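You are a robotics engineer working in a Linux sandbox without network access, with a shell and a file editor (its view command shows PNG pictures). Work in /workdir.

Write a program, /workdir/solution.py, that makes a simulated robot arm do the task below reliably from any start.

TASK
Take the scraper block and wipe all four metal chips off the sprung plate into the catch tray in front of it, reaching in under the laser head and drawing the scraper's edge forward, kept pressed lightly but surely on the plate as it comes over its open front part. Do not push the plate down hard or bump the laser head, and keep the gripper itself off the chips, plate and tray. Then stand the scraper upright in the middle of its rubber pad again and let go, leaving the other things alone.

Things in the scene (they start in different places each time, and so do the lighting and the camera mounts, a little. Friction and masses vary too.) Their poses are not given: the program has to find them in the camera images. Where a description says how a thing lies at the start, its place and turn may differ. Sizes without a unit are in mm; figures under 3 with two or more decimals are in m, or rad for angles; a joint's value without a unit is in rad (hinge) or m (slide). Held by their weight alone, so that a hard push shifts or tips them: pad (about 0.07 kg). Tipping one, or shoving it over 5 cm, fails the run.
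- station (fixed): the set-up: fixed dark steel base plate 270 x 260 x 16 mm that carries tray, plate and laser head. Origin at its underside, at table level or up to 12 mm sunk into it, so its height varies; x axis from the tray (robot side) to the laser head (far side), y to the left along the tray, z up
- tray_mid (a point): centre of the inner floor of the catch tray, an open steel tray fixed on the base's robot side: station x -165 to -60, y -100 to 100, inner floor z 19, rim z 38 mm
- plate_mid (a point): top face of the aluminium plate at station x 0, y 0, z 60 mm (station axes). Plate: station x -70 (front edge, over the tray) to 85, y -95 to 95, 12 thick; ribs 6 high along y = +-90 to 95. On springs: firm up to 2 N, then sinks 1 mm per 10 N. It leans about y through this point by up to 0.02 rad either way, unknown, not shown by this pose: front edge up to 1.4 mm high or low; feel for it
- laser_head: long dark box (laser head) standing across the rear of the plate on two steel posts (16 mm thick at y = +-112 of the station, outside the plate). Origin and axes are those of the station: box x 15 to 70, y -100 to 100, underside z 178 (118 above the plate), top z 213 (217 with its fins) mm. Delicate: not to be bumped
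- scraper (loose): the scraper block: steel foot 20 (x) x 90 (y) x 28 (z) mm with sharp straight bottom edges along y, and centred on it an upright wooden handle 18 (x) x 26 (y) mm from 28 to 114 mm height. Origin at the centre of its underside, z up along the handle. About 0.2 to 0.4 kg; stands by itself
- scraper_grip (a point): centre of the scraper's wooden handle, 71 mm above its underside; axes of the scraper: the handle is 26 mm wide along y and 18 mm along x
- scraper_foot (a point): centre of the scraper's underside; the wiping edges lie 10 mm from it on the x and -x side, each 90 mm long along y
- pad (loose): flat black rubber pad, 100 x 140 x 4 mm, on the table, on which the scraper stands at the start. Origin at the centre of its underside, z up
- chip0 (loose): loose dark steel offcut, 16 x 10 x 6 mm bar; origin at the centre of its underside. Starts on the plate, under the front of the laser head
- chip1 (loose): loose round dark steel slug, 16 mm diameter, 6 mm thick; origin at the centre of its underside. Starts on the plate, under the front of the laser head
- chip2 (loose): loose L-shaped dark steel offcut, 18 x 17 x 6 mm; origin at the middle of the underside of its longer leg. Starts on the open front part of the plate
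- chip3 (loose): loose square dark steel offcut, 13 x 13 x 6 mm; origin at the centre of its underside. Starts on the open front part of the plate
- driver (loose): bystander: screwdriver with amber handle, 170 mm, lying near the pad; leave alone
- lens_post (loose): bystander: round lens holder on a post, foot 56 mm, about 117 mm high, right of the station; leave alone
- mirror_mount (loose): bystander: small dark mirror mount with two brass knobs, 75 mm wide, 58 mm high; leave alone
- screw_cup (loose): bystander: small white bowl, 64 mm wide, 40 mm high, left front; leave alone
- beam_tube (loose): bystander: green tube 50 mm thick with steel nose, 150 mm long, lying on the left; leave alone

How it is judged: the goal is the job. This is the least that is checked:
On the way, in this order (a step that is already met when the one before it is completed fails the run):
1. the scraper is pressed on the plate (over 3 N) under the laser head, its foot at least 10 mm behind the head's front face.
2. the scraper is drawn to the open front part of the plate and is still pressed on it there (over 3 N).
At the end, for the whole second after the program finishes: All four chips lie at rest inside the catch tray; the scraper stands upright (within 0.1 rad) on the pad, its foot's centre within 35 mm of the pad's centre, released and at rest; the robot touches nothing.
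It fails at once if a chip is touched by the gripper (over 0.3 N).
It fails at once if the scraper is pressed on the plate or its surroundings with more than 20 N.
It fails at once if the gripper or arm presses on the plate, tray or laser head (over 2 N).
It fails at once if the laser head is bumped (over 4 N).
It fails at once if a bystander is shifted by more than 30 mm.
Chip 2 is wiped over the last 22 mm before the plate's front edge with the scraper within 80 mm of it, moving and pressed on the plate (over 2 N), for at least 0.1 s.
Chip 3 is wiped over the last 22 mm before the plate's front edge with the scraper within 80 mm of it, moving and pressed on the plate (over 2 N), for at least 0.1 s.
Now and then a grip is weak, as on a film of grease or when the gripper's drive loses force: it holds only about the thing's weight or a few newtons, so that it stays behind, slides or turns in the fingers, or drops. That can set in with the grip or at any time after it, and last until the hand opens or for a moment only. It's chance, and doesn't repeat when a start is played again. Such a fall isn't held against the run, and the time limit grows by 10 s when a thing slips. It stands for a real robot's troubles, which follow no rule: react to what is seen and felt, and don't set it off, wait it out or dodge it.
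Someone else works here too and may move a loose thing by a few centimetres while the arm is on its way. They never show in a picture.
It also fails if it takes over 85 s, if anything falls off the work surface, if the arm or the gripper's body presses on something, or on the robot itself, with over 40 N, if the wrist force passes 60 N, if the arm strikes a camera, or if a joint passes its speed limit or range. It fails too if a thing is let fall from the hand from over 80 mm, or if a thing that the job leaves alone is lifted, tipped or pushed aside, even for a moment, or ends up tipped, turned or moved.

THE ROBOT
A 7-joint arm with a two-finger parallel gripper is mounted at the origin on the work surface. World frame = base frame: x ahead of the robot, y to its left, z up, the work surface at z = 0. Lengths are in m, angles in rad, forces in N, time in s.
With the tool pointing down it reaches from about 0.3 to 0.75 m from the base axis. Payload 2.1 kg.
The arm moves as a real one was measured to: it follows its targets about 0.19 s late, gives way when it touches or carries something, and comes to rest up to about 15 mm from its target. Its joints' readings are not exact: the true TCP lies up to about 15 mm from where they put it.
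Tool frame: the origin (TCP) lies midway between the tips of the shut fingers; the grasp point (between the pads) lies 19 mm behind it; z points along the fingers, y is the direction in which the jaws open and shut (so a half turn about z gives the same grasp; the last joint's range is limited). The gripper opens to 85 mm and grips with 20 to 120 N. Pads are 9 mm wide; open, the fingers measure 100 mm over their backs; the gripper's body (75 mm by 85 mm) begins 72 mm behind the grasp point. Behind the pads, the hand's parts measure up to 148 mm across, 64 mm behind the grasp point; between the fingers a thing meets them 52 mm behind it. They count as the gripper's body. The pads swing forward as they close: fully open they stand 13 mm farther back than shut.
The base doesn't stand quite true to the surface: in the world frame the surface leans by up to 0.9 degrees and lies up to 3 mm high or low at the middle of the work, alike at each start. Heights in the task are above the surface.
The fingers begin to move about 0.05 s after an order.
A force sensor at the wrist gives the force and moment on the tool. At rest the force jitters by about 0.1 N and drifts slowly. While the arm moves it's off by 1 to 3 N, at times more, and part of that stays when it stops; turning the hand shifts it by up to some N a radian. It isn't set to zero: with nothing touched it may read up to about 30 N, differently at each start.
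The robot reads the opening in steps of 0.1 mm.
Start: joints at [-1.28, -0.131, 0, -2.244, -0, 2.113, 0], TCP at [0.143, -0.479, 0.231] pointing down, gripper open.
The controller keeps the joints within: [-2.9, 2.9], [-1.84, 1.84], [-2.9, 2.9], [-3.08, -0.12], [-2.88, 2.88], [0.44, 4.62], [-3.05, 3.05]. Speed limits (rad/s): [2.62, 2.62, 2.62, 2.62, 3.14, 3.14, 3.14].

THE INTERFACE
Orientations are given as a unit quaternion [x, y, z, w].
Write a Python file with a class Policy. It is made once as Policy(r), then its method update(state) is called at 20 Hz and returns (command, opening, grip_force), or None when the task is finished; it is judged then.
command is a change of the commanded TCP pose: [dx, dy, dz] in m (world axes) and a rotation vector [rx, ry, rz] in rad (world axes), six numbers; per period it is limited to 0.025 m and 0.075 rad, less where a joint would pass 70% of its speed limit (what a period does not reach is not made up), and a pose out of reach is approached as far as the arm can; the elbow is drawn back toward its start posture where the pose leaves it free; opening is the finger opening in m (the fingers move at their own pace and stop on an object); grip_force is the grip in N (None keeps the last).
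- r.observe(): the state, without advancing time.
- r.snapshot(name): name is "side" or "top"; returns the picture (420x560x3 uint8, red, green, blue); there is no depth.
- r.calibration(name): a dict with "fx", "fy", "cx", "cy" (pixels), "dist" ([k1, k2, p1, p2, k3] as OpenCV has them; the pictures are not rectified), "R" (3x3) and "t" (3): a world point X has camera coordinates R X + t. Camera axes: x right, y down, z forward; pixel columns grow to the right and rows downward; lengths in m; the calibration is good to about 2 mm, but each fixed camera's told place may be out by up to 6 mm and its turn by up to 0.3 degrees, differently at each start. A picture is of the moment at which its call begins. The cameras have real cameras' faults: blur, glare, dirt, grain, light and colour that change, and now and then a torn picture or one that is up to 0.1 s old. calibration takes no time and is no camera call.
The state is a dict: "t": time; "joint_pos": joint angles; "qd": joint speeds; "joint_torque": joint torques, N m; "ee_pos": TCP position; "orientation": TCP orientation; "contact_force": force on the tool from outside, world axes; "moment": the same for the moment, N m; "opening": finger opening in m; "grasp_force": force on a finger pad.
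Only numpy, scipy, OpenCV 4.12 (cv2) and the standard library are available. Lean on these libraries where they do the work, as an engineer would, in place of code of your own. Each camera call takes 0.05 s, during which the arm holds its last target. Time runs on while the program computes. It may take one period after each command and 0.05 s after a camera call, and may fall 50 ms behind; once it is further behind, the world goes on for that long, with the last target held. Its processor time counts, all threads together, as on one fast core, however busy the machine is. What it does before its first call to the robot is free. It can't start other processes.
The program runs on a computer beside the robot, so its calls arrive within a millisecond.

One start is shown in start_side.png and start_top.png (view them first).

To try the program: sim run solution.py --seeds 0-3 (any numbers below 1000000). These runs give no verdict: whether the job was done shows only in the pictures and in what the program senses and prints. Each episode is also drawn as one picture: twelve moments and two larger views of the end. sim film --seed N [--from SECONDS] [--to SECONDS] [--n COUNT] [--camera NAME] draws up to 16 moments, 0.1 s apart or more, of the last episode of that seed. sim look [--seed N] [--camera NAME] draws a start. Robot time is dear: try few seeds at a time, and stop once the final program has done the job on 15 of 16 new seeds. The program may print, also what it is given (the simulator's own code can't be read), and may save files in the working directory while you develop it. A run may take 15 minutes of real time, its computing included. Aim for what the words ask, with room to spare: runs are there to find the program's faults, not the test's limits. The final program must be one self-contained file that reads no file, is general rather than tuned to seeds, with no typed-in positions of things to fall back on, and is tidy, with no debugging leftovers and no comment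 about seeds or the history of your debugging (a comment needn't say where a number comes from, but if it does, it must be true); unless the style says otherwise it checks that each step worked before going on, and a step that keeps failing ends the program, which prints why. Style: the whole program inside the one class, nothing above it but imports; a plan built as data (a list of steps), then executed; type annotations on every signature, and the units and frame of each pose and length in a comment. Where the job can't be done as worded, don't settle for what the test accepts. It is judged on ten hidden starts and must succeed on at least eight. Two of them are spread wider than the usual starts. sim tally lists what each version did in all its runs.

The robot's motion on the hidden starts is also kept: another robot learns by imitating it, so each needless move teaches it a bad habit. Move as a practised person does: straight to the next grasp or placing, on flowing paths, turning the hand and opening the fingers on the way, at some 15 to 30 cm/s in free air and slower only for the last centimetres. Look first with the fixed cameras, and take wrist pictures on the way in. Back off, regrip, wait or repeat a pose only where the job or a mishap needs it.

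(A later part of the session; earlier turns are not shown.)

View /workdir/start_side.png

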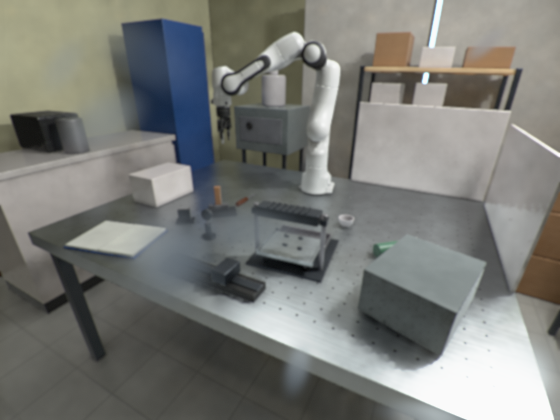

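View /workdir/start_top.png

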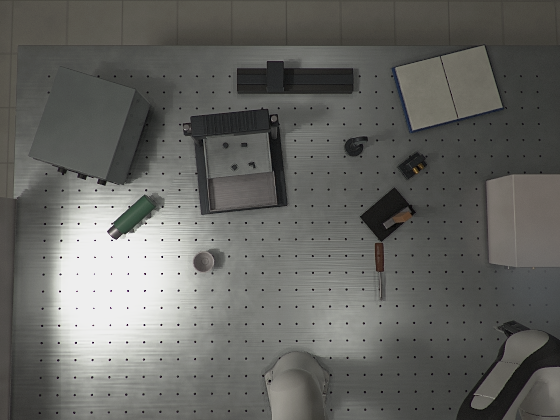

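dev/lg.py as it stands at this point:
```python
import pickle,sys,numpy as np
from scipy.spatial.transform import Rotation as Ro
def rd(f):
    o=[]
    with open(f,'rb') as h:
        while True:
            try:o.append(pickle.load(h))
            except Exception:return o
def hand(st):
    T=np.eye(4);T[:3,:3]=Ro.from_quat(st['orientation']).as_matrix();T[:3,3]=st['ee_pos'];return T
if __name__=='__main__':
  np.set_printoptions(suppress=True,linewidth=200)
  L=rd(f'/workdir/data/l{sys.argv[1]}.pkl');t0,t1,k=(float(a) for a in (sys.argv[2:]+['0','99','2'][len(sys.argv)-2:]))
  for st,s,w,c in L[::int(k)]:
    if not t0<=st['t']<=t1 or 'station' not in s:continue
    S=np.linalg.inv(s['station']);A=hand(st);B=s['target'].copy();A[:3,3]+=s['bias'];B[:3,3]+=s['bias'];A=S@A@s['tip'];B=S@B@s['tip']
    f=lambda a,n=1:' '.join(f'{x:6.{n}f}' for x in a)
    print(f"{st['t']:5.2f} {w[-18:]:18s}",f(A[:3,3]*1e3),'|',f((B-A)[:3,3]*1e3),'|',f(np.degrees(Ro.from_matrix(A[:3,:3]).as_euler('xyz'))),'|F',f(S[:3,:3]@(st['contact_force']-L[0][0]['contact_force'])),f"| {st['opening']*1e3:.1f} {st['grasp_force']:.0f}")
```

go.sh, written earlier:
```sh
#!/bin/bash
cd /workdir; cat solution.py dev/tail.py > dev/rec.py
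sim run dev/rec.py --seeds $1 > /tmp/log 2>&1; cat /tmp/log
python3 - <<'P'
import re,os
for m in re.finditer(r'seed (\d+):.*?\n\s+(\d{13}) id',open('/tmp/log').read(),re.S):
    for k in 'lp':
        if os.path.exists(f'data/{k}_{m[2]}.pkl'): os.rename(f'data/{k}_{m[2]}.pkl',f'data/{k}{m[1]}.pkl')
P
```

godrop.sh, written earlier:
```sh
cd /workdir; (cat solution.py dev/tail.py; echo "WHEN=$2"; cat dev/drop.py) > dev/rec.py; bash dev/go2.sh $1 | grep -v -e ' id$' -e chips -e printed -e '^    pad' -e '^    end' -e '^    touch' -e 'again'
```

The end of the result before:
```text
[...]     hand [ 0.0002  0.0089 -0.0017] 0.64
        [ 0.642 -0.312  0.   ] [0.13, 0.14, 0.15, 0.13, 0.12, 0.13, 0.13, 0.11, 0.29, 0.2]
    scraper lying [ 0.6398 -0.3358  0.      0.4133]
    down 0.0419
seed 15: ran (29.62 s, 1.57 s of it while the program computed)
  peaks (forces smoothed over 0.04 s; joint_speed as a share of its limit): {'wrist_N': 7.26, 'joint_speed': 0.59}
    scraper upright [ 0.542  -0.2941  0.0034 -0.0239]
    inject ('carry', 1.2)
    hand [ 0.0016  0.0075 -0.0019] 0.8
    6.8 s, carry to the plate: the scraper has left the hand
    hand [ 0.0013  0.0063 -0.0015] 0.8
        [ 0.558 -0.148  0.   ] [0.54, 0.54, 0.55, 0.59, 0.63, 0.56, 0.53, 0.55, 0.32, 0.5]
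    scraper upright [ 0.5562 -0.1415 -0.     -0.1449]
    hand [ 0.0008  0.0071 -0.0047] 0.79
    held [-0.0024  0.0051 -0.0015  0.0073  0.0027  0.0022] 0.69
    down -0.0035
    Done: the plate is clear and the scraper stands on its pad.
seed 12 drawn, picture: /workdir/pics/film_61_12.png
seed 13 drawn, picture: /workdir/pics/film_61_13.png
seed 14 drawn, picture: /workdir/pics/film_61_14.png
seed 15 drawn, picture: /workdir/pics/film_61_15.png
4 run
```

```bash
cd /workdir; sim film --seed 12 --from 18 --to 29 --n 12 --camera top;sim film --seed 13 --from 5 --to 15.5 --n 12 --camera top; sim film --seed 14 --from 5.5 --to 21.7 --n 12 --camera top; python3 dev/lg.py 13 11 15.3 4;python3 dev/lg.py 12 25 29.2 4; python3 dev/lg.py 14 11 22 6; python3 -c "
import cv2,glob,numpy as np
for s in (12,13,14):
  f=sorted(glob.glob(f'pics/part_*_{s}.png'))[-1];print(f,cv2.imread(f).shape)"
```

```text
picture: /workdir/pics/part_2_12.png
picture: /workdir/pics/part_3_13.png
picture: /workdir/pics/part_4_14.png
11.12 stand_up/glide     -122.2 -300.8  160.0 |   35.6   35.5  -17.7 | -176.6   33.6  -41.5 |F    0.4   -1.6    0.5 | 52.0 0
11.32 stand_up/glide      -91.4 -265.2  144.6 |   30.0   28.9  -14.4 | -177.3   30.9  -30.0 |F    1.9   -0.8    0.7 | 52.0 0
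11.53 stand_up/glide      -65.9 -234.9  130.7 |   22.8   19.7   -9.4 | -178.1   28.9  -20.3 |F    0.8    0.7   -0.2 | 52.0 0
11.72 stand_up/glide      -47.9 -217.0  122.2 |   13.7   12.2   -5.2 | -179.1   27.4  -13.3 |F    1.2   -0.4   -0.2 | 52.0 0
11.93 stand_up/glide      -37.2 -206.6  117.7 |    3.1    2.4   -2.1 | -179.7   26.6   -9.6 |F    2.0   -0.3   -0.1 | 52.0 0
12.12 stand_up/glide      -34.7 -208.6  115.5 |   -1.9    4.8   -8.9 |  179.6   26.3   -9.0 |F    1.5   -0.4    0.1 | 52.0 0
12.32 stand_up/glide      -31.7 -213.1  107.5 |   -9.1   10.0  -16.1 |  179.3   25.6   -9.0 |F    1.0   -0.9    1.2 | 52.0 0
12.53 stand_up/glide      -33.6 -208.2   85.7 |  -12.3    5.9  -12.7 |  179.8   25.8   -8.5 |F    1.9   -1.1    0.3 | 52.0 0
12.72 stand_up/glide      -40.5 -206.0   68.6 |  -10.8    4.5  -14.6 |  179.8   26.2   -8.3 |F    1.1   -0.0   -0.1 | 52.0 0
12.93 stand_up/glide      -47.5 -205.7   55.9 |   -8.4    5.0  -18.4 |  179.8   26.2   -8.4 |F    1.4   -0.8    0.8 | 52.0 0
13.12 stand_up/glide      -54.7 -203.8   38.4 |   -4.3    3.5  -12.1 | -179.9   26.4   -8.4 |F    1.6   -1.3    0.4 | 52.0 0
13.32 stand_up/glide      -59.7 -202.2   24.5 |   -0.3    2.1   -1.5 | -180.0   26.6   -8.5 |F    1.1   -0.8   -0.3 | 52.0 0
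13.53 tand_up/touch_down  -60.7 -201.5   22.9 |    0.7    1.4   -4.0 |  180.0   26.6   -8.6 |F    1.2   -1.0   -0.2 | 52.0 0
13.72 tand_up/touch_down  -60.0 -201.4   23.8 |   -0.0    1.2  -10.5 |  180.0   26.3   -8.8 |F    1.6   -0.7    0.6 | 52.0 0
13.93 tand_up/touch_down  -61.6 -200.8   20.0 |    1.6    0.7  -12.4 |  179.9   26.4   -8.9 |F    0.8   -0.8    0.2 | 52.0 0
14.12 tand_up/touch_down  -62.5 -200.3   16.9 |    2.5    0.2  -14.8 |  179.9   26.4   -9.0 |F    1.1   -1.2    0.4 | 52.0 0
14.32 tand_up/touch_down  -62.4 -200.1   13.3 |    2.4   -0.0  -16.8 |  179.9   26.4   -9.1 |F    1.1   -0.9   -0.4 | 52.0 0
14.53 stand_up/glide      -62.4 -200.1    4.2 |    2.4   -0.1   -9.4 |  179.8   26.4   -9.2 |F    1.2   -0.0    5.4 | 52.0 3
14.72 stand_up/glide      -62.1 -200.1    4.5 |    2.1   -0.1    4.3 |  179.7   26.4   -9.3 |F   -0.7   -0.4    2.2 | 52.0 1
14.93 stand_up/take       -59.2 -200.5    7.0 |   -0.8    0.4    3.0 |  179.8   26.0   -9.4 |F    1.4   -1.3    0.2 | 52.0 0
15.12 stand_up/take       -56.6 -200.9   10.5 |   -3.4    0.8   -0.5 |  179.8   25.6   -9.3 |F    1.7   -1.7   -0.1 | 31.0 0
25.12 tand_up/touch_down  -43.7 -203.3   14.9 |    2.3    0.6  -14.1 |  179.8   35.5  -12.6 |F   -0.3   -0.1    0.3 | 52.0 0
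25.32 tand_up/touch_down  -43.7 -203.4   10.7 |    2.2    0.7  -15.5 |  179.9   35.5  -12.6 |F    0.1   -0.6    0.4 | 52.0 0
25.52 tand_up/touch_down  -44.3 -203.1    4.6 |    2.9    0.4  -15.0 |  179.9   35.6  -12.6 |F   -0.7   -0.4    0.7 | 52.0 0
25.72 stand_up/glide      -44.0 -203.0    4.3 |    2.6    0.3   -3.7 |  179.9   35.5  -12.7 |F   -1.5    0.0    6.5 | 52.0 3
25.92 stand_up/glide      -43.7 -203.0    4.7 |    2.3    0.3    5.5 |  179.9   35.5  -12.7 |F   -2.1    0.3    1.4 | 52.0 1
26.12 stand_up/take       -39.0 -202.8    7.5 |   -2.4    0.1    2.7 | -179.9   34.9  -12.6 |F    0.7   -0.4   -0.2 | 46.1 0
26.32 stand_up/glide     -103.7 -188.3    5.0 |   -3.8    0.4    2.1 |   -3.6  -89.2  170.9 |F   -0.5    0.3   -0.1 | 21.1 108
26.52 stand_up/glide     -104.1 -188.3    5.3 |    2.5   -0.9   19.5 |    0.8  -89.2  166.6 |F    0.3   -0.1   -2.0 | 21.1 108
26.72 stand_up/glide     -103.5 -189.2   15.0 |   12.3   -2.3   40.6 |   18.3  -89.8  149.1 |F   -0.0    0.6   -3.0 | 21.1 108
26.92 stand_up/glide      -92.1 -192.2   49.7 |    7.5   -8.1   43.7 |    1.1  -89.8  166.3 |F    0.4   -1.4   -2.1 | 21.1 108
27.12 stand_up/glide      -75.2 -197.4   87.6 |  -12.6  -21.1   41.8 |  -20.9  -86.6 -170.0 |F    1.3    0.5   -2.9 | 21.1 108
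27.32 stand_up/glide      -66.4 -212.4  125.7 |  -33.0  -27.3   25.6 |  -14.9  -79.7 -170.7 |F    0.6   -0.5   -4.9 | 21.1 108
27.52 stand_up/glide      -40.2 -240.6  178.7 |  -68.0  -15.2  -17.0 |   -4.5  -65.4 -173.4 |F    0.9    1.1   -3.3 | 21.1 108
27.72 stand_up/glide      -46.4 -271.3  233.9 |  -68.6    1.9  -68.8 |    1.5  -54.1 -171.5 |F   -0.9   -0.6    1.6 | 21.1 108
27.92 stand_up/glide      -83.5 -280.4  197.3 |  -34.6    3.8  -34.0 |    0.1  -49.2 -163.8 |F    0.2   -2.1    1.8 | 21.1 108
28.12 stand_up/glide     -170.9 -271.9  108.2 |   51.4   -8.9   50.2 |   -8.4  -50.6 -153.3 |F   -3.7   -0.4  -10.8 | 21.1 108
28.32 stand_up/glide     -161.4 -277.2  122.7 |   44.4    3.5   41.8 |   -5.6  -43.7 -153.6 |F   -0.1   -2.0   -3.5 | 21.1 108
28.52 stand_up/glide     -138.1 -271.9  174.9 |   33.8   23.4  -17.1 |   -3.3  -43.9 -157.4 |F   -2.1   -2.2    1.3 | 21.1 108
28.72 stand_up/glide     -133.0 -240.5  167.6 |   48.1   31.9  -54.8 |   -5.2  -55.2 -162.5 |F   -0.5    2.6   -3.7 | 21.1 108
28.92 stand_up/glide     -108.0 -213.6  134.3 |   11.3   23.4  -95.0 |  -10.0  -66.2 -166.6 |F    0.9    0.3   -0.9 | 21.1 108
11.22 stand_up/glide     -165.9 -280.6  151.8 |   54.1  -41.6   -1.7 | -176.8   28.6  -43.4 |F   -0.0    0.5   -0.4 | 52.0 0
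11.52 stand_up/glide     -145.1 -279.1  138.5 |   53.4  -36.9   -0.4 | -177.6   26.2  -25.1 |F   -1.0    0.3   -0.0 | 52.0 0
11.82 stand_up/glide     -121.6 -281.0  127.3 |   46.4  -29.9    1.1 | -178.7   25.3   -8.5 |F    1.2   -0.2   -0.6 | 52.0 0
12.12 stand_up/glide      -99.2 -285.4  121.4 |   34.5  -22.3    0.8 | -179.8   25.0    4.3 |F   -0.1    0.6    0.2 | 52.0 0
12.42 stand_up/glide      -86.5 -289.8  117.1 |   24.3  -17.1    3.2 |  179.6   25.2   11.5 |F    0.2    0.3   -0.6 | 52.0 0
12.72 stand_up/glide      -86.6 -295.0  117.5 |   20.7  -12.7  -10.4 |  178.8   26.0   12.8 |F    0.3    0.4    0.0 | 52.0 0
13.02 stand_up/glide      -86.6 -297.5   99.6 |   13.6  -11.8  -18.1 |  179.1   25.9   12.9 |F   -0.3    0.9   -0.6 | 52.0 0
13.32 stand_up/glide      -88.7 -301.0   71.5 |    8.0  -10.1  -18.2 |  179.3   26.3   13.2 |F   -0.5   -0.3   -0.2 | 52.0 0
13.62 stand_up/glide      -93.2 -307.6   48.5 |    6.6   -4.8  -16.3 |  179.5   26.2   13.1 |F   -0.1   -0.6    0.4 | 52.0 0
13.92 stand_up/settle     -95.7 -308.4   26.9 |    7.6   -4.3   -0.0 |  179.9   26.4   13.5 |F   -0.0   -0.2   -0.6 | 52.0 0
14.22 stand_up/settle     -95.3 -308.8   25.1 |    7.3   -4.0    1.8 |  179.9   26.2   13.5 |F    0.3    0.2   -0.3 | 52.0 0
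14.52 stand_up/settle     -95.3 -308.9   25.1 |    7.2   -3.8    1.8 |  179.9   26.1   13.3 |F    0.1    0.1   -0.4 | 52.0 0
14.82 stand_up/settle     -95.4 -309.2   25.2 |    7.3   -3.6    1.6 |  179.9   26.1   13.1 |F    0.3    0.1   -0.2 | 52.0 0
15.12 tand_up/touch_down  -95.1 -309.1   25.5 |    7.0   -3.6   -5.6 |  179.8   26.0   13.0 |F    0.5   -0.2    0.2 | 52.0 0
15.42 tand_up/touch_down  -95.0 -308.7   22.9 |    6.9   -4.0  -11.5 |  179.9   25.9   12.9 |F   -0.3   -0.2    0.5 | 52.0 0
15.72 tand_up/touch_down  -95.0 -308.7   14.9 |    6.9   -4.0  -11.9 |  179.7   26.0   12.8 |F   -1.9    1.6    3.0 | 52.0 1
16.02 stand_up/glide      -94.9 -308.8    7.9 |    6.8   -4.0    4.1 |  179.6   26.1   12.7 |F   -0.5    1.1    2.6 | 52.0 1
16.32 and_up/take/settle  -94.2 -310.2   10.0 |    6.1   -2.5    3.9 |  179.3   26.0   12.6 |F   -0.5    0.1   -0.5 | 52.0 0
16.62 and_up/take/settle  -92.7 -310.6   12.7 |    4.7   -2.2    1.1 |  179.1   25.7   12.5 |F   -0.1    0.3   -0.2 | 52.0 0
16.92 and_up/take/settle  -92.7 -310.5   12.8 |    4.6   -2.2    1.1 |  179.2   25.7   12.5 |F   -0.3   -0.1   -0.1 | 52.0 0
17.22 stand_up/take       -92.8 -310.4   12.8 |    4.7   -2.4    1.1 |  179.2   25.7   12.5 |F   -0.1    0.1   -0.1 | 52.0 0
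17.52 stand_up/glide     -158.7 -325.7    9.4 |    5.1   -1.9    3.9 |   49.7  -89.0  143.2 |F    0.7   -0.7   -0.5 | 21.8 104
17.82 stand_up/glide     -159.5 -322.5   12.6 |   15.4   -3.0   39.6 |   33.1  -89.3  159.5 |F   -1.1    0.2   -5.2 | 21.8 104
18.12 stand_up/glide     -152.4 -315.2   61.4 |   14.0   -5.9   48.9 |   39.4  -88.9  153.4 |F    1.9    0.2   -4.0 | 21.8 104
18.42 stand_up/glide     -147.6 -308.7  130.4 |   -9.8   -4.9   32.8 |   -4.5  -85.4 -162.4 |F   -1.1    0.5   -5.0 | 21.8 104
18.72 stand_up/glide     -133.2 -338.4  177.3 |  -40.5   34.3    0.1 |   -6.8  -70.6 -158.5 |F    0.4    0.5   -3.6 | 21.8 104
19.02 stand_up/glide     -111.2 -367.0  209.3 |  -61.7   71.6  -55.5 |   -6.9  -53.1 -156.9 |F   -0.8   -0.3   -2.1 | 21.8 104
19.32 stand_up/glide      -76.9 -389.1  185.5 |  -94.7  103.2  -58.6 |   -7.5  -36.1 -154.8 |F    1.2    0.3   -4.0 | 21.8 104
19.62 stand_up/glide      -74.3 -427.6  158.4 |  -96.3  149.0  -57.6 |   -6.3  -17.9 -154.5 |F   -0.9   -0.8   -3.0 | 21.8 104
19.92 stand_up/glide      -67.4 -438.3  118.2 | -102.9  162.0  -61.2 |   -4.8   -5.3 -154.0 |F    1.5    0.4   -2.2 | 21.8 104
20.22 stand_up/glide      -71.5 -438.4   54.3 |  -98.8  162.0  -24.4 |   -4.7   -1.6 -154.1 |F    0.6   -0.9   -4.3 | 21.8 104
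20.52 up/set_down/settle  -77.2 -441.4   44.5 |  -93.1  165.1   -7.6 |   -4.1   -0.6 -154.2 |F    0.7    2.3   -1.3 | 21.8 104
20.82 up/set_down/settle  -75.8 -441.9   45.7 |  -94.5  165.6   -8.8 |   -3.8    0.1 -154.2 |F   -1.2   10.2    7.7 | 21.8 104
21.12 up/set_down/settle  -74.5 -442.0   47.0 |  -95.8  165.6  -10.1 |   -3.0    0.9 -154.0 |F    4.2   10.8   16.5 | 21.8 104
21.42 stand_up/set_down   -77.5 -447.1  115.7 |  -96.6  169.5  -10.8 | -174.3  -65.1   20.9 |F    8.1   10.2   25.5 | 27.7 0
21.72 _up/set_down/glide  -79.1 -445.0  117.6 | -111.2  162.1   -4.2 | -173.4  -66.3   20.5 |F   15.2   15.9   35.9 | 65.0 0
pics/part_2_12.png (675, 1200, 3)
pics/part_3_13.png (675, 1200, 3)
pics/part_4_14.png (675, 1200, 3)
```

```bash
cd /workdir; cat -n solution.py | sed -n 1,440p
```

```bash
cd /workdir; cat -n solution.py | sed -n 441,900p
```

```bash
cd /workdir; cat dev/ik.py dev/go.sh dev/godrop.sh dev/tail.py dev/lg.py dev/ed.py dev/t15.py; ls dev data pics | head -150; sim tally
```

```text
     1	import itertools
     2	from typing import Any, Callable, Iterator, NamedTuple, Optional, Sequence
     3	
     4	import cv2
     5	import numpy as np
     6	from scipy import ndimage
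     7	from scipy.spatial.transform import Rotation
     8	
     9	
    10	class Policy:
    11	    """Wipes the chips off the plate with the scraper, then stands the scraper on its pad.
    12	
    13	    Lengths are in m, angles in rad and forces in N, unless a comment says mm. A pose is a 4x4
    14	    matrix, in the world frame as the top camera sees it unless a comment names another frame.
    15	    The arm's own readings are off from that frame by `bias`, which is measured in pictures.
    16	
    17	    The jaws close on the handle's broad faces, so the pads hold the scraper's tilt by their shape.
    18	    The hand slants in from the robot's right: that leaves it in view of the top camera, and keeps
    19	    the wrist away from its singular posture while the scraper leans back under the laser head.
    20	    """
    21	
    22	    class Mishap(Exception):
    23	        """A step did not work; the message says why."""
    24	
    25	    class Step(NamedTuple):
    26	        name: str
    27	        needed: Callable[[], bool]
    28	        action: Callable[[], Iterator[np.ndarray]]
    29	
    30	    Motion = Iterator[np.ndarray]  # one command per control period
    31	    Solids = list[tuple[np.ndarray, Optional[str]]]  # boxes: 8 corners (m) and a material
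    32	
    33	    # Models: boxes (x0, x1, y0, y1, z0, z1) in mm, in the thing's own frame.
    34	    STATION = [((-170, 100, -130, 130, 7, 16), "base"), ((-165, -60, -100, 100, 16, 38), "rim"),
    35	               ((-162, -60, -97, 97, 38, 38), "tray"), ((-70, 85, -95, 95, 48, 60), "plate")]
    36	    HEAD = [((15, 70, -100, 100, 178, 214), "head")]
    37	    PAD = [((-50, 50, -70, 70, 0, 4), "pad")]
    38	    SCRAPER = [((-10, 10, -45, 45, 0, 28), "foot"), ((-9, 9, -13, 13, 28, 114), "handle")]
    39	    # Outlines seen from above, dark on their right: from (x, y), to (x, y), height; mm, own frame.
    40	    STATION_OUTLINE = [((-165, 130), (10, 130), 10), ((10, -130), (-165, -130), 10),
    41	                       ((70, 100), (70, -100), 207), ((15, -85), (15, 85), 172),
    42	                       ((20, 100), (70, 100), 207), ((70, -100), (20, -100), 207),
    43	                       ((-160, -98), (0, -98), 45), ((0, 98), (-160, 98), 45)]
    44	    PAD_OUTLINE = [((-50, 70), (50, 70), 2), ((50, 70), (50, -70), 2),
    45	                   ((50, -70), (-50, -70), 2), ((-50, -70), (-50, 70), 2)]
    46	    FACES = np.array([[0, 1, 3, 2], [4, 5, 7, 6], [0, 1, 5, 4], [2, 3, 7, 6], [0, 2, 6, 4], [1, 3, 7, 5]])
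    47	
    48	    DT = 0.05  # s, control period
    49	    KP, KI = 0.6, 1.8  # feedback on the pose error: share of it, and share per s
    50	    JOINT_SPEEDS = np.array([2.62] * 4 + [3.14] * 3)  # rad/s, limits
    51	    WRIST_REACH = (0.235, 0.69)  # m, usable distances of the wrist's centre from the shoulder
    52	    PLATE = 0.060  # m, top of the plate, station z
    53	    HOVER = 0.022  # m, the edge's height above the plate while it passes over the chips
    54	    HEAD_GAP = 0.020  # m, planned clearance from the laser head
    55	    SLANT = 0.75  # rad, between fingers and handle
    56	    JAWS = 0.065  # m, opening on the way to a grasp
    57	    GRIP = 110.0  # N
    58	    PRESS = 9.0  # N, on the plate
    59	    TRIES = 4  # failures of one step that end the program
    60	
    61	    def __init__(self, r: Any) -> None:
    62	        cv2.setNumThreads(1)
    63	        self.r = r
    64	        self.cal = {name: r.calibration(name) for name in ("top", "side")}
    65	        self.eye = {name: -c["R"].T @ c["t"] for name, c in self.cal.items()}  # m, world
    66	        self.state = r.observe()
    67	        self.forces = [self.state["contact_force"]]  # N, world axes, one per period
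    68	        self.backdrop: dict[str, np.ndarray] = {}  # the first picture of each camera
    69	        self.other_wood = np.zeros((420, 560), "f4")  # how red the first top picture is without the scraper
    70	        self.side_shift = np.zeros(3)  # m, from the top camera's world to the side camera's
    71	        self.bias = np.zeros(3)  # m, world axes: true TCP less the arm's reading
    72	        self.pad_bias = self.plate_bias = self.bias  # m, the same near the pad and near the plate
    73	        self.station = self.pad = np.eye(4)  # poses, set by the survey
    74	        self.scraper: Optional[np.ndarray] = None  # pose where it rests; None if that is unknown
    75	        self.chips = np.zeros((0, 2))  # m, station x and y of the chips on the plate
    76	        self.holding = self.reached_in = False
    77	        self.tip = np.eye(4)  # what is steered, in the tool frame: the TCP or the wiping edge
    78	        self.target = self.read()  # TCP pose, in the arm's readings
    79	        self.lagged = [self.target, self.target]  # the target after one and two stages of lag
    80	        self.error = np.zeros(6)  # m and rad, world axes
    81	        self.opening = self.JAWS
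    82	        self.plan = [
    83	            self.Step("survey", lambda: not self.backdrop, self.survey),
    84	            self.Step("set down to regrip", lambda: self.holding, self.put_back),
    85	            self.Step("find the scraper", lambda: self.scraper is None, self.find_lost),
    86	            self.Step("stand the scraper up", lambda: self.scraper[2, 2] < 0.9, self.stand_up),
    87	            self.Step("grasp", lambda: len(self.chips) > 0 or not self.at_home(), self.grasp),
    88	            self.Step("carry to the plate", lambda: len(self.chips) > 0, self.carry),
    89	            self.Step("wipe", lambda: len(self.chips) > 0, self.wipe),
    90	            self.Step("put back", lambda: self.holding, self.put_back),
    91	            self.Step("check the result", lambda: True, self.check),
    92	        ]
    93	        self.program = self.execute()
    94	
    95	    def update(self, state: dict) -> Optional[tuple[np.ndarray, float, float]]:
    96	        self.sense(state)
    97	        command = next(self.program, None)
    98	        return None if command is None else (command, self.opening, self.GRIP)
    99	
   100	    def execute(self) -> Motion:
   101	        """Runs the steps that are needed; after a mishap it goes through the plan anew."""
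   102	        failures = {step.name: 0 for step in self.plan}
   103	        while True:
   104	            try:
   105	                for step in self.plan:
   106	                    if step.needed():
   107	                        yield from step.action()
   108	                print("Done: the plate is clear and the scraper stands on its pad.")
   109	                return
   110	            except self.Mishap as mishap:
   111	                failures[step.name] += 1
   112	                print(f"{self.state['t']:.1f} s, {step.name}: {mishap}")
   113	                if failures[step.name] >= self.TRIES:
   114	                    print(f"Giving up: '{step.name}' keeps failing.")
   115	                    return
   116	
   117	    # ------------------------------------------------------------------ steps
   118	
   119	    def survey(self) -> Motion:
   120	        pictures = {name: self.look(name)[0] for name in self.cal}
   121	        top, model = pictures["top"], self.STATION + self.HEAD
   122	        table = np.arange(0.18, 0.83, 0.005), np.arange(-0.58, 0.48, 0.005)  # m, world x and y
   123	        station = self.find_outline(top, self.STATION_OUTLINE, model, *table, -0.006, np.arange(-0.6, 0.61, 0.075), 0.4)
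   124	        pad = self.find_outline(top, self.PAD_OUTLINE, self.PAD, *table, 0.0, np.arange(-1.5, 1.6, 0.15), 0.4)
   125	        if station is None or pad is None:
   126	            raise self.Mishap("the station or the pad is not seen")
   127	        self.station, self.pad = station, pad
   128	        shift, _ = self.fit({"side": pictures["side"]}, lambda v, _: self.solids(model, self.moved(station, v)),
   129	                            (0, 0, 0), (0.006,) * 3, (2, 2, 1, 1))
   130	        self.side_shift = self.side_shift + shift
   131	        self.scraper = self.find_scraper(top)
   132	        self.chips = self.find_chips("top", top)
   133	        if len(self.chips) < 4:
   134	            self.chips = np.vstack([self.chips, self.find_chips("side", pictures["side"])])[:4]
   135	        if len(self.chips) == 0:
   136	            raise self.Mishap("no chips are seen on the plate")
   137	        elsewhere = self.silhouette("top", self.solids(self.SCRAPER, self.scraper), 5) == 0
   138	        self.other_wood = cv2.dilate(np.maximum(self.wood(top), 0), np.ones((3, 3))) * elsewhere
   139	        self.backdrop = pictures
   140	        yield self.steer(self.aim())
   141	
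   142	    def grasp(self) -> Motion:
   143	        """Comes in along the fingers, and looks at hand and scraper just short of the handle."""
   144	        self.opening = self.JAWS
   145	        yield from self.glide([self.lookout(self.scraper, 0.075)])
   146	        yield from self.settle()
   147	        top, hand = self.look("top")
   148	        self.find_hand(top, hand)
   149	        self.find_pad(top)
   150	        expected, self.scraper = self.scraper, None
   151	        self.scraper = self.find_scraper(top, expected)
   152	        if self.scraper[2, 2] < 0.9:
   153	            raise self.Mishap("the scraper has fallen over")
   154	        grasp = self.grasp_pose(self.scraper)
   155	        turn = np.linalg.norm(self.gap(grasp, self.aim())[3:])
   156	        shifted = np.linalg.norm(self.gap(self.scraper, expected)[:2]) > 0.01
   157	        way = [grasp @ self.pose((0, 0, -0.06))] if turn > 0.15 or shifted else []
   158	        yield from self.glide([*way, grasp], 0.15, guard=7.0)
   159	        yield from self.take(self.scraper, 0.018)
   160	
   161	    def carry(self) -> Motion:
   162	        x, y, tilt = self.next_stroke()
   163	        start, hover = self.aim(), self.edge(-0.065, y, 0.035, tilt)
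   164	        lift = self.moved(start, (0, 0, self.clear_height(start, hover) - start[2, 3]))
   165	        for command in self.glide([lift, hover]):
   166	            yield command
   167	            if self.state["grasp_force"] < 0.35 * self.GRIP and self.actual()[2, 3] < start[2, 3] + 0.03:
   168	                raise self.Mishap("the grip has gone weak")
   169	        yield from self.settle()
   170	        (side, _), (top, hand) = self.look("side"), self.look("top")
   171	        self.find_held({"top": top, "side": side}, hand)
   172	        self.update_chips(top, hand)
   173	
   174	    def wipe(self) -> Motion:
   175	        for _ in range(5):
   176	            if len(self.chips) == 0:
   177	                return
   178	            x, y, tilt = self.next_stroke()
   179	            yield from self.stroke(x, y, tilt)
   180	            self.chips = self.chips[abs(self.chips[:, 1] - y) > 0.036]
   181	            yield from self.glide([self.edge(-0.082, y, 0.026, tilt)], pressing=True)
   182	            top, hand = self.look("top")
   183	            self.update_chips(top, hand)
   184	        if len(self.chips) > 0:
   185	            raise self.Mishap("chips stay on the plate")
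   186	
   187	    def stroke(self, x: float, y: float, tilt: float) -> Motion:
   188	        """Sets the edge down at station (x, y) and draws it to the plate's front, pressing."""
   189	        height, speed, floor = self.HOVER, 0.0, None  # m above the plate, m/s, m above the plate
   190	        yield from self.glide([self.edge(x, y, height, tilt)], 0.15, guard=5.0)
   191	        yield from self.settle(0.06)
   192	        zero = np.median(self.forces[-12:], axis=0)
   193	        trouble = "the stroke takes too long"
   194	        for _ in range(160):
   195	            force = (self.force(2) - zero)[2]
   196	            along, _, above = (np.linalg.inv(self.station) @ self.actual())[:3, 3] - (0, 0, self.PLATE)
   197	            if floor is None and force > 5.5:
   198	                floor = above
   199	                print("touch", round(along, 4), round(above, 4))
   200	            if floor is not None and along < -0.061:
   201	                trouble = None
   202	                break
   203	            if force > 16:
   204	                trouble = "the scraper presses too hard"
   205	                break
   206	            if above < (-0.018 if floor is None else floor - 0.014):
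   207	                trouble = "the scraper gives way in the fingers"
   208	                break
   209	            if floor is not None:
   210	                speed = min(speed + 0.012, 0.06, 0.025 + 2 * max(x + 0.07, 0))
   211	            x -= speed * self.DT
   212	            wanted = np.interp(along, (-0.061, -0.047), (5.0, self.PRESS))
   213	            height += 0.0045 * (force - wanted) * self.DT
   214	            yield self.steer(self.edge(x, y, height, tilt), pressing=True)
   215	        if trouble:
   216	            yield from self.glide([self.edge(along, y, self.HOVER, tilt), self.edge(-0.095, y, 0.035, tilt)], 0.15, pressing=True)
   217	            raise self.Mishap(trouble)
   218	        print("end", round(above, 4))
   219	        self.bias = self.plate_bias = self.bias - (0, 0, floor)
   220	        self.reached_in = True
   221	
   222	    def put_back(self) -> Motion:
   223	        """Stands the scraper in the middle of the pad, which is looked at again on the way down."""
   224	        heading = np.clip(self.heading(self.scraper), -0.7, 0.3)
   225	        self.bias = self.pad_bias
   226	        place = self.upright((*self.pad[:2, 3], 0.004, heading))
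   227	        yield from self.bring(place)
   228	        self.find_pad(self.look("top", 1)[0])
   229	        if np.linalg.norm(self.gap(self.pad, place)[:2]) > 0.01:
   230	            place = self.upright((*self.pad[:2, 3], 0.004, heading))
   231	            yield from self.glide([self.moved(self.aim(), (0, 0, 0.01)), self.over(place, 0.01)])
   232	        yield from self.set_down(place)
   233	
   234	    def check(self) -> Motion:
   235	        yield from self.settle(0.06)
   236	        top, _ = self.look("top")
   237	        expected, self.scraper = self.scraper, None
   238	        self.find_pad(top)
   239	        self.scraper = self.find_scraper(top, expected)
   240	        self.chips = self.find_chips("top", top)
   241	        if len(self.chips) > 0:
   242	            raise self.Mishap("a chip is still on the plate")
   243	        if not self.at_home():
   244	            raise self.Mishap("the scraper does not stand in the middle of its pad")
   245	
   246	    def find_lost(self) -> Motion:
   247	        """Clears the camera's view, and looks for a scraper that has left the hand."""
   248	        self.opening = self.JAWS
   249	        here = self.aim()
   250	        if np.linalg.norm(self.gap(self.pad, here)[:2]) < 0.12:
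   251	            way = [here @ self.pose((0, 0, -0.05)), self.lookout(self.pad, 0.14)]
   252	        else:
   253	            x = (np.linalg.inv(self.station) @ here)[0, 3]
   254	            way = [self.moved(here, self.station[:3, :3] @ (np.clip(-0.09 - x, -0.1, 0), 0, 0.05)), self.lookout(self.pad, 0.18)]
   255	        yield from self.glide(way)
   256	        yield from self.settle()
   257	        top, hand = self.look("top")
   258	        self.find_hand(top, hand)
   259	        self.find_pad(top)
   260	        self.scraper = self.find_scraper(top)
   261	        self.chips = self.find_chips("top", top, self.solids(self.SCRAPER, self.scraper))
   262	
   263	    def stand_up(self) -> Motion:
   264	        """Takes a lying scraper by its handle's narrow faces, and stands it on the pad."""
   265	        lying, self.scraper = self.scraper, None
   266	        on_station = self.support(lying[:3, 3]) > 0.008
   267	        for slant in (0.62, 0.54, 0.46):
   268	            pinch = lying @ self.pose((-0.003, 0, 0.068), (0, -np.pi / 2 - slant, 0))
   269	            if self.WRIST_REACH[0] < self.wrist_distance(pinch) < self.WRIST_REACH[1]:
   270	                break
   271	        pinch = min((pinch, pinch @ self.pose(turn=(0, 0, np.pi))), key=lambda hand: abs(self.twist(hand) - 0.4))
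   272	        self.opening = 0.052
   273	        if on_station:
   274	            self.bias = self.plate_bias
   275	        above = self.moved(pinch @ self.pose((0, 0, -0.06)), (0, 0, 0.05))
   276	        yield from self.glide([above])
   277	        yield from self.glide([self.moved(pinch, (0, 0, 0 if on_station else 0.01))], 0.1, guard=5.0)
   278	        if not on_station:
   279	            yield from self.settle()
   280	            yield from self.touch_down(pinch[2, 3] - 0.025)
   281	            self.bias = self.bias + (0, 0, pinch[2, 3] - 0.009 - self.actual()[2, 3])
   282	            yield from self.glide([self.moved(pinch, (0, 0, -0.003))], pressing=True)
   283	        yield from self.take(lying, 0.026)
   284	        # Turned like this, the hand ends up on the robot's right, well within the arm's reach.
   285	        place = self.upright((*self.pad[:2, 3], 0.004, np.arctan2(self.pad[1, 3], self.pad[0, 3]) - 2.1))
   286	        end = self.over(place, 0.0) @ np.linalg.inv(self.tip)
   287	        x, y = (above[:2, 3] + end[:2, 3]) / 2
   288	        twist = (self.twist(pinch) + self.twist(end)) / 2
   289	        midway = self.upright((x, y, 0.22, np.arctan2(y, x) - twist)) @ self.pose(turn=(np.pi, 0, 0))
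   290	        yield from self.glide([above @ self.tip, midway @ self.tip, self.over(place, 0.09), self.over(place, 0.02)])
   291	        self.bias = self.pad_bias
   292	        yield from self.set_down(place)
   293	        yield from self.glide([self.moved(self.aim(), (0, 0, 0.05))])
   294	        self.scraper = place @ self.pose(turn=(0, 0, np.pi))
   295	
   296	    # ------------------------------------------------------------------ parts of steps
   297	
   298	    def take(self, scraper: np.ndarray, width: float) -> Motion:
   299	        """Closes the jaws on the handle, `width` m thick; from then on the edge is steered."""
   300	        yield from self.settle(0.05, 0.005)
   301	        self.opening = 0.0
   302	        for _ in range(16):
   303	            yield self.steer(self.aim())
   304	            if self.state["opening"] < width + 0.001 and self.state["grasp_force"] > 0.8 * self.GRIP:
   305	                break
   306	        if abs(self.state["opening"] - width) > 0.005 or self.state["grasp_force"] < 0.35 * self.GRIP:
   307	            self.scraper = None
   308	            raise self.Mishap("the jaws have no firm hold of the handle")
   309	        self.tip = np.linalg.inv(self.aim()) @ self.over(scraper, 0.0)
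   310	        self.holding = True
   311	
   312	    def bring(self, place: np.ndarray) -> Motion:
   313	        """Carries the scraper to just above the pose `place`."""
   314	        here, way = self.actual(), [self.over(place, 0.01)]
   315	        if np.linalg.norm(self.gap(place, here)[:2]) > 0.05:
   316	            height = self.clear_height(here, place)
   317	            way.insert(0, self.over(place, height - place[2, 3]))
   318	            if here[2, 3] < height - 0.025:
   319	                way.insert(0, self.moved(here, (0, 0, height - here[2, 3])))
   320	        yield from self.glide(way)
   321	
   322	    def set_down(self, place: np.ndarray) -> Motion:
   323	        """Lowers the scraper onto the pose `place` until it stands, lets go and draws back."""
   324	        yield from self.settle(0.08)
   325	        yield from self.touch_down(place[2, 3] - 0.03)
   326	        print("down", self.actual()[2, 3].round(4))
   327	        self.scraper, self.holding, self.tip = place, False, np.eye(4)
   328	        self.opening = self.JAWS
   329	        for _ in range(4):
   330	            yield self.steer(self.aim(), pressing=True)
   331	        yield from self.glide([self.aim() @ self.pose((0, 0, -0.085))], 0.2)
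   332	
   333	    def touch_down(self, lowest: float) -> Motion:
   334	        """Goes down until something bears, but not below the world height `lowest` (m)."""
   335	        zero = np.median(self.forces[-8:], axis=0)
   336	        while (self.force(2) - zero)[2] < 3.0 and self.aim()[2, 3] > lowest - 0.015:
   337	            yield self.steer(self.moved(self.aim(), (0, 0, -0.0014)), pressing=True)
   338	
   339	    def at_home(self) -> bool:
   340	        return self.scraper[2, 2] > 0.9 and np.linalg.norm(self.gap(self.scraper, self.pad)[:2]) < 0.022
   341	
   342	    # ------------------------------------------------------------------ planning
   343	
   344	    def wrist_distance(self, hand: np.ndarray) -> float:
   345	        """From the shoulder to the wrist's centre (m), with the TCP at the pose `hand`."""
   346	        axis = hand[:3, 2]
   347	        out = hand[:3, 3] - 0.298 * axis - (0, 0, 0.333)
   348	        return float(np.hypot(out @ axis, np.linalg.norm(np.cross(out, axis)) - 0.088))
   349	
   350	    def twist(self, hand: np.ndarray) -> float:
   351	        """About where the last joint stands (rad) with the TCP at the pose `hand`."""
   352	        angle = np.arctan2(hand[1, 3], hand[0, 3]) - np.arctan2(hand[1, 1], hand[0, 1]) - np.pi / 2
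   353	        return (angle + np.pi) % (2 * np.pi) - np.pi
   354	
   355	    def over(self, scraper: np.ndarray, height: float) -> np.ndarray:
   356	        """Pose of the wiping edge with the scraper `height` m above the pose `scraper`."""
   357	        return self.moved(scraper @ self.pose((-0.01, 0, 0)), (0, 0, height))
   358	
   359	    def support(self, point: np.ndarray) -> float:
   360	        """World height (m) of the station, pad or table under a world point."""
   361	        height = 0.0
   362	        for frame, model in ((self.pad, self.PAD), (self.station, self.STATION)):
   363	            x, y, _ = (point - frame[:3, 3]) @ frame[:3, :3] * 1e3
   364	            for (x0, x1, y0, y1, _, z), material in model:
   365	                if x0 < x < x1 and y0 < y < y1:
   366	                    height = frame[2, 3] + (19 if material == "tray" else z) / 1e3
   367	        return height
   368	
   369	    def grasp_pose(self, scraper: np.ndarray) -> np.ndarray:
   370	        """TCP pose for a scraper standing at `scraper`; it slants as far as the arm's reach allows."""
   371	        down = self.pose((0, 0, -0.022), np.pi * np.sqrt(0.5) * np.array([1, -1, 0]))
   372	        for slant in np.arange(self.SLANT, 0, -0.03):
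   373	            hand = scraper @ self.pose((0, 0, 0.092), (slant, 0, 0)) @ down
   374	            if self.wrist_distance(hand @ self.pose((0, 0, -0.075))) < self.WRIST_REACH[1]:
   375	                break
   376	        return hand
   377	
   378	    def lookout(self, place: np.ndarray, distance: float) -> np.ndarray:
   379	        """TCP pose `distance` m short of a grasp at `place`, turned so the forearm hides neither."""
   380	        x, y, z = place[:3, 3]
   381	        heading = np.clip(self.heading(place), -0.8, np.arctan2(y, x) + 0.6)
   382	        return self.grasp_pose(self.upright((x, y, z, heading))) @ self.pose((0, 0, -distance))
   383	
   384	    def edge(self, x: float, y: float, height: float, tilt: float) -> np.ndarray:
   385	        """Pose of the wiping edge at station (x, y), `height` above the plate, the handle leaning
   386	        toward the robot by `tilt`, or by less where the arm cannot fold that far."""
   387	        while True:
   388	            edge = self.station @ self.pose((x, y, self.PLATE + height), (0, -tilt, 0))
   389	            if tilt < 0.3 or self.wrist_distance(edge @ np.linalg.inv(self.tip)) > self.WRIST_REACH[0]:
   390	                return edge
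   391	            tilt -= 0.004
   392	
   393	    def next_stroke(self) -> tuple[float, float, float]:
   394	        """Station x and y at which the next stroke begins, and the scraper's tilt for it."""
   395	        xs, ys = self.chips.T
   396	        low = ys.min()
   397	        high = ys[ys < low + 0.062].max()
   398	        lanes = np.clip(np.linspace(high - 0.031, low + 0.031, 15), -0.037, 0.037)
   399	        offsets = abs(ys - lanes[:, None])
   400	        grazed = ((offsets > 0.036) & (offsets < 0.058)).sum(axis=1)
   401	        y = lanes[np.argmin(grazed + abs(lanes - (low + high) / 2))]
   402	        x = xs[abs(ys - y) < 0.06].max() + 0.022
   403	        if not self.reached_in:
   404	            x = max(x, 0.03)
   405	        shares = np.array(list(itertools.product((0, 0.5, 1), repeat=3)))
   406	        parts = self.solids(self.SCRAPER, self.pose((0.01, 0, 0))) + self.placed(self.hand_solids(), np.linalg.inv(self.tip))
   407	        points = np.vstack([c[0] + shares @ (c[[4, 2, 1]] - c[0]) for c, _ in parts])  # m, edge frame
   408	        for tilt in np.arange(0.7, 1.15, 0.01):
   409	            p = points @ self.pose(turn=(0, -tilt, 0))[:3, :3].T + (x, y, self.PLATE + self.HOVER)
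   410	            if np.hypot(np.maximum(0.015 - p[:, 0], 0), np.maximum(0.178 - p[:, 2], 0)).min() > self.HEAD_GAP:
   411	                break
   412	        return x, y, tilt
   413	
   414	    def clear_height(self, a: np.ndarray, b: np.ndarray) -> float:
   415	        """World height (m) at which the foot passes between two poses: more if the first top
   416	        picture shows anything dark near the way, since that may be the tall lens post."""
   417	        d = self.gap(b, a)
   418	        way = self.upright((*a[:2, 3], 0.01, np.arctan2(d[1], d[0])))
   419	        xs, ys = np.arange(-0.1, np.hypot(*d[:2]) + 0.1, 0.005), np.arange(-0.15, 0.151, 0.005)
   420	        grey = self.rectify("top", self.backdrop["top"].mean(2), way, xs, ys)
   421	        dark = grey < 0.72 * ndimage.grey_closing(grey, 19)
   422	        points = self.grid(way, xs, ys)
   423	        for frame, (x0, x1, half) in ((self.station, (-0.19, 0.17, 0.155)), (self.pad, (-0.065, 0.065, 0.085))):
   424	            x, y, _ = np.moveaxis((points - frame[:3, 3]) @ frame[:3, :3], -1, 0)
   425	            dark &= ~((x > x0) & (x < x1) & (abs(y) < half))
   426	        blocked = ndimage.binary_opening(dark, np.ones((7, 7)))[20:-20, abs(ys) < 0.05].any()
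   427	        return 0.15 if blocked else 0.09
   428	
   429	    # ------------------------------------------------------------------ motion
   430	
   431	    def read(self) -> np.ndarray:
   432	        """The TCP pose as the arm reads it."""
   433	        return self.pose(self.state["ee_pos"], Rotation.from_quat(self.state["orientation"]).as_rotvec())
   434	
   435	    def actual(self) -> np.ndarray:
   436	        """The pose of what is steered."""
   437	        return self.moved(self.read(), self.bias) @ self.tip
   438	
   439	    def aim(self) -> np.ndarray:
   440	        """The pose last asked of what is steered."""
```

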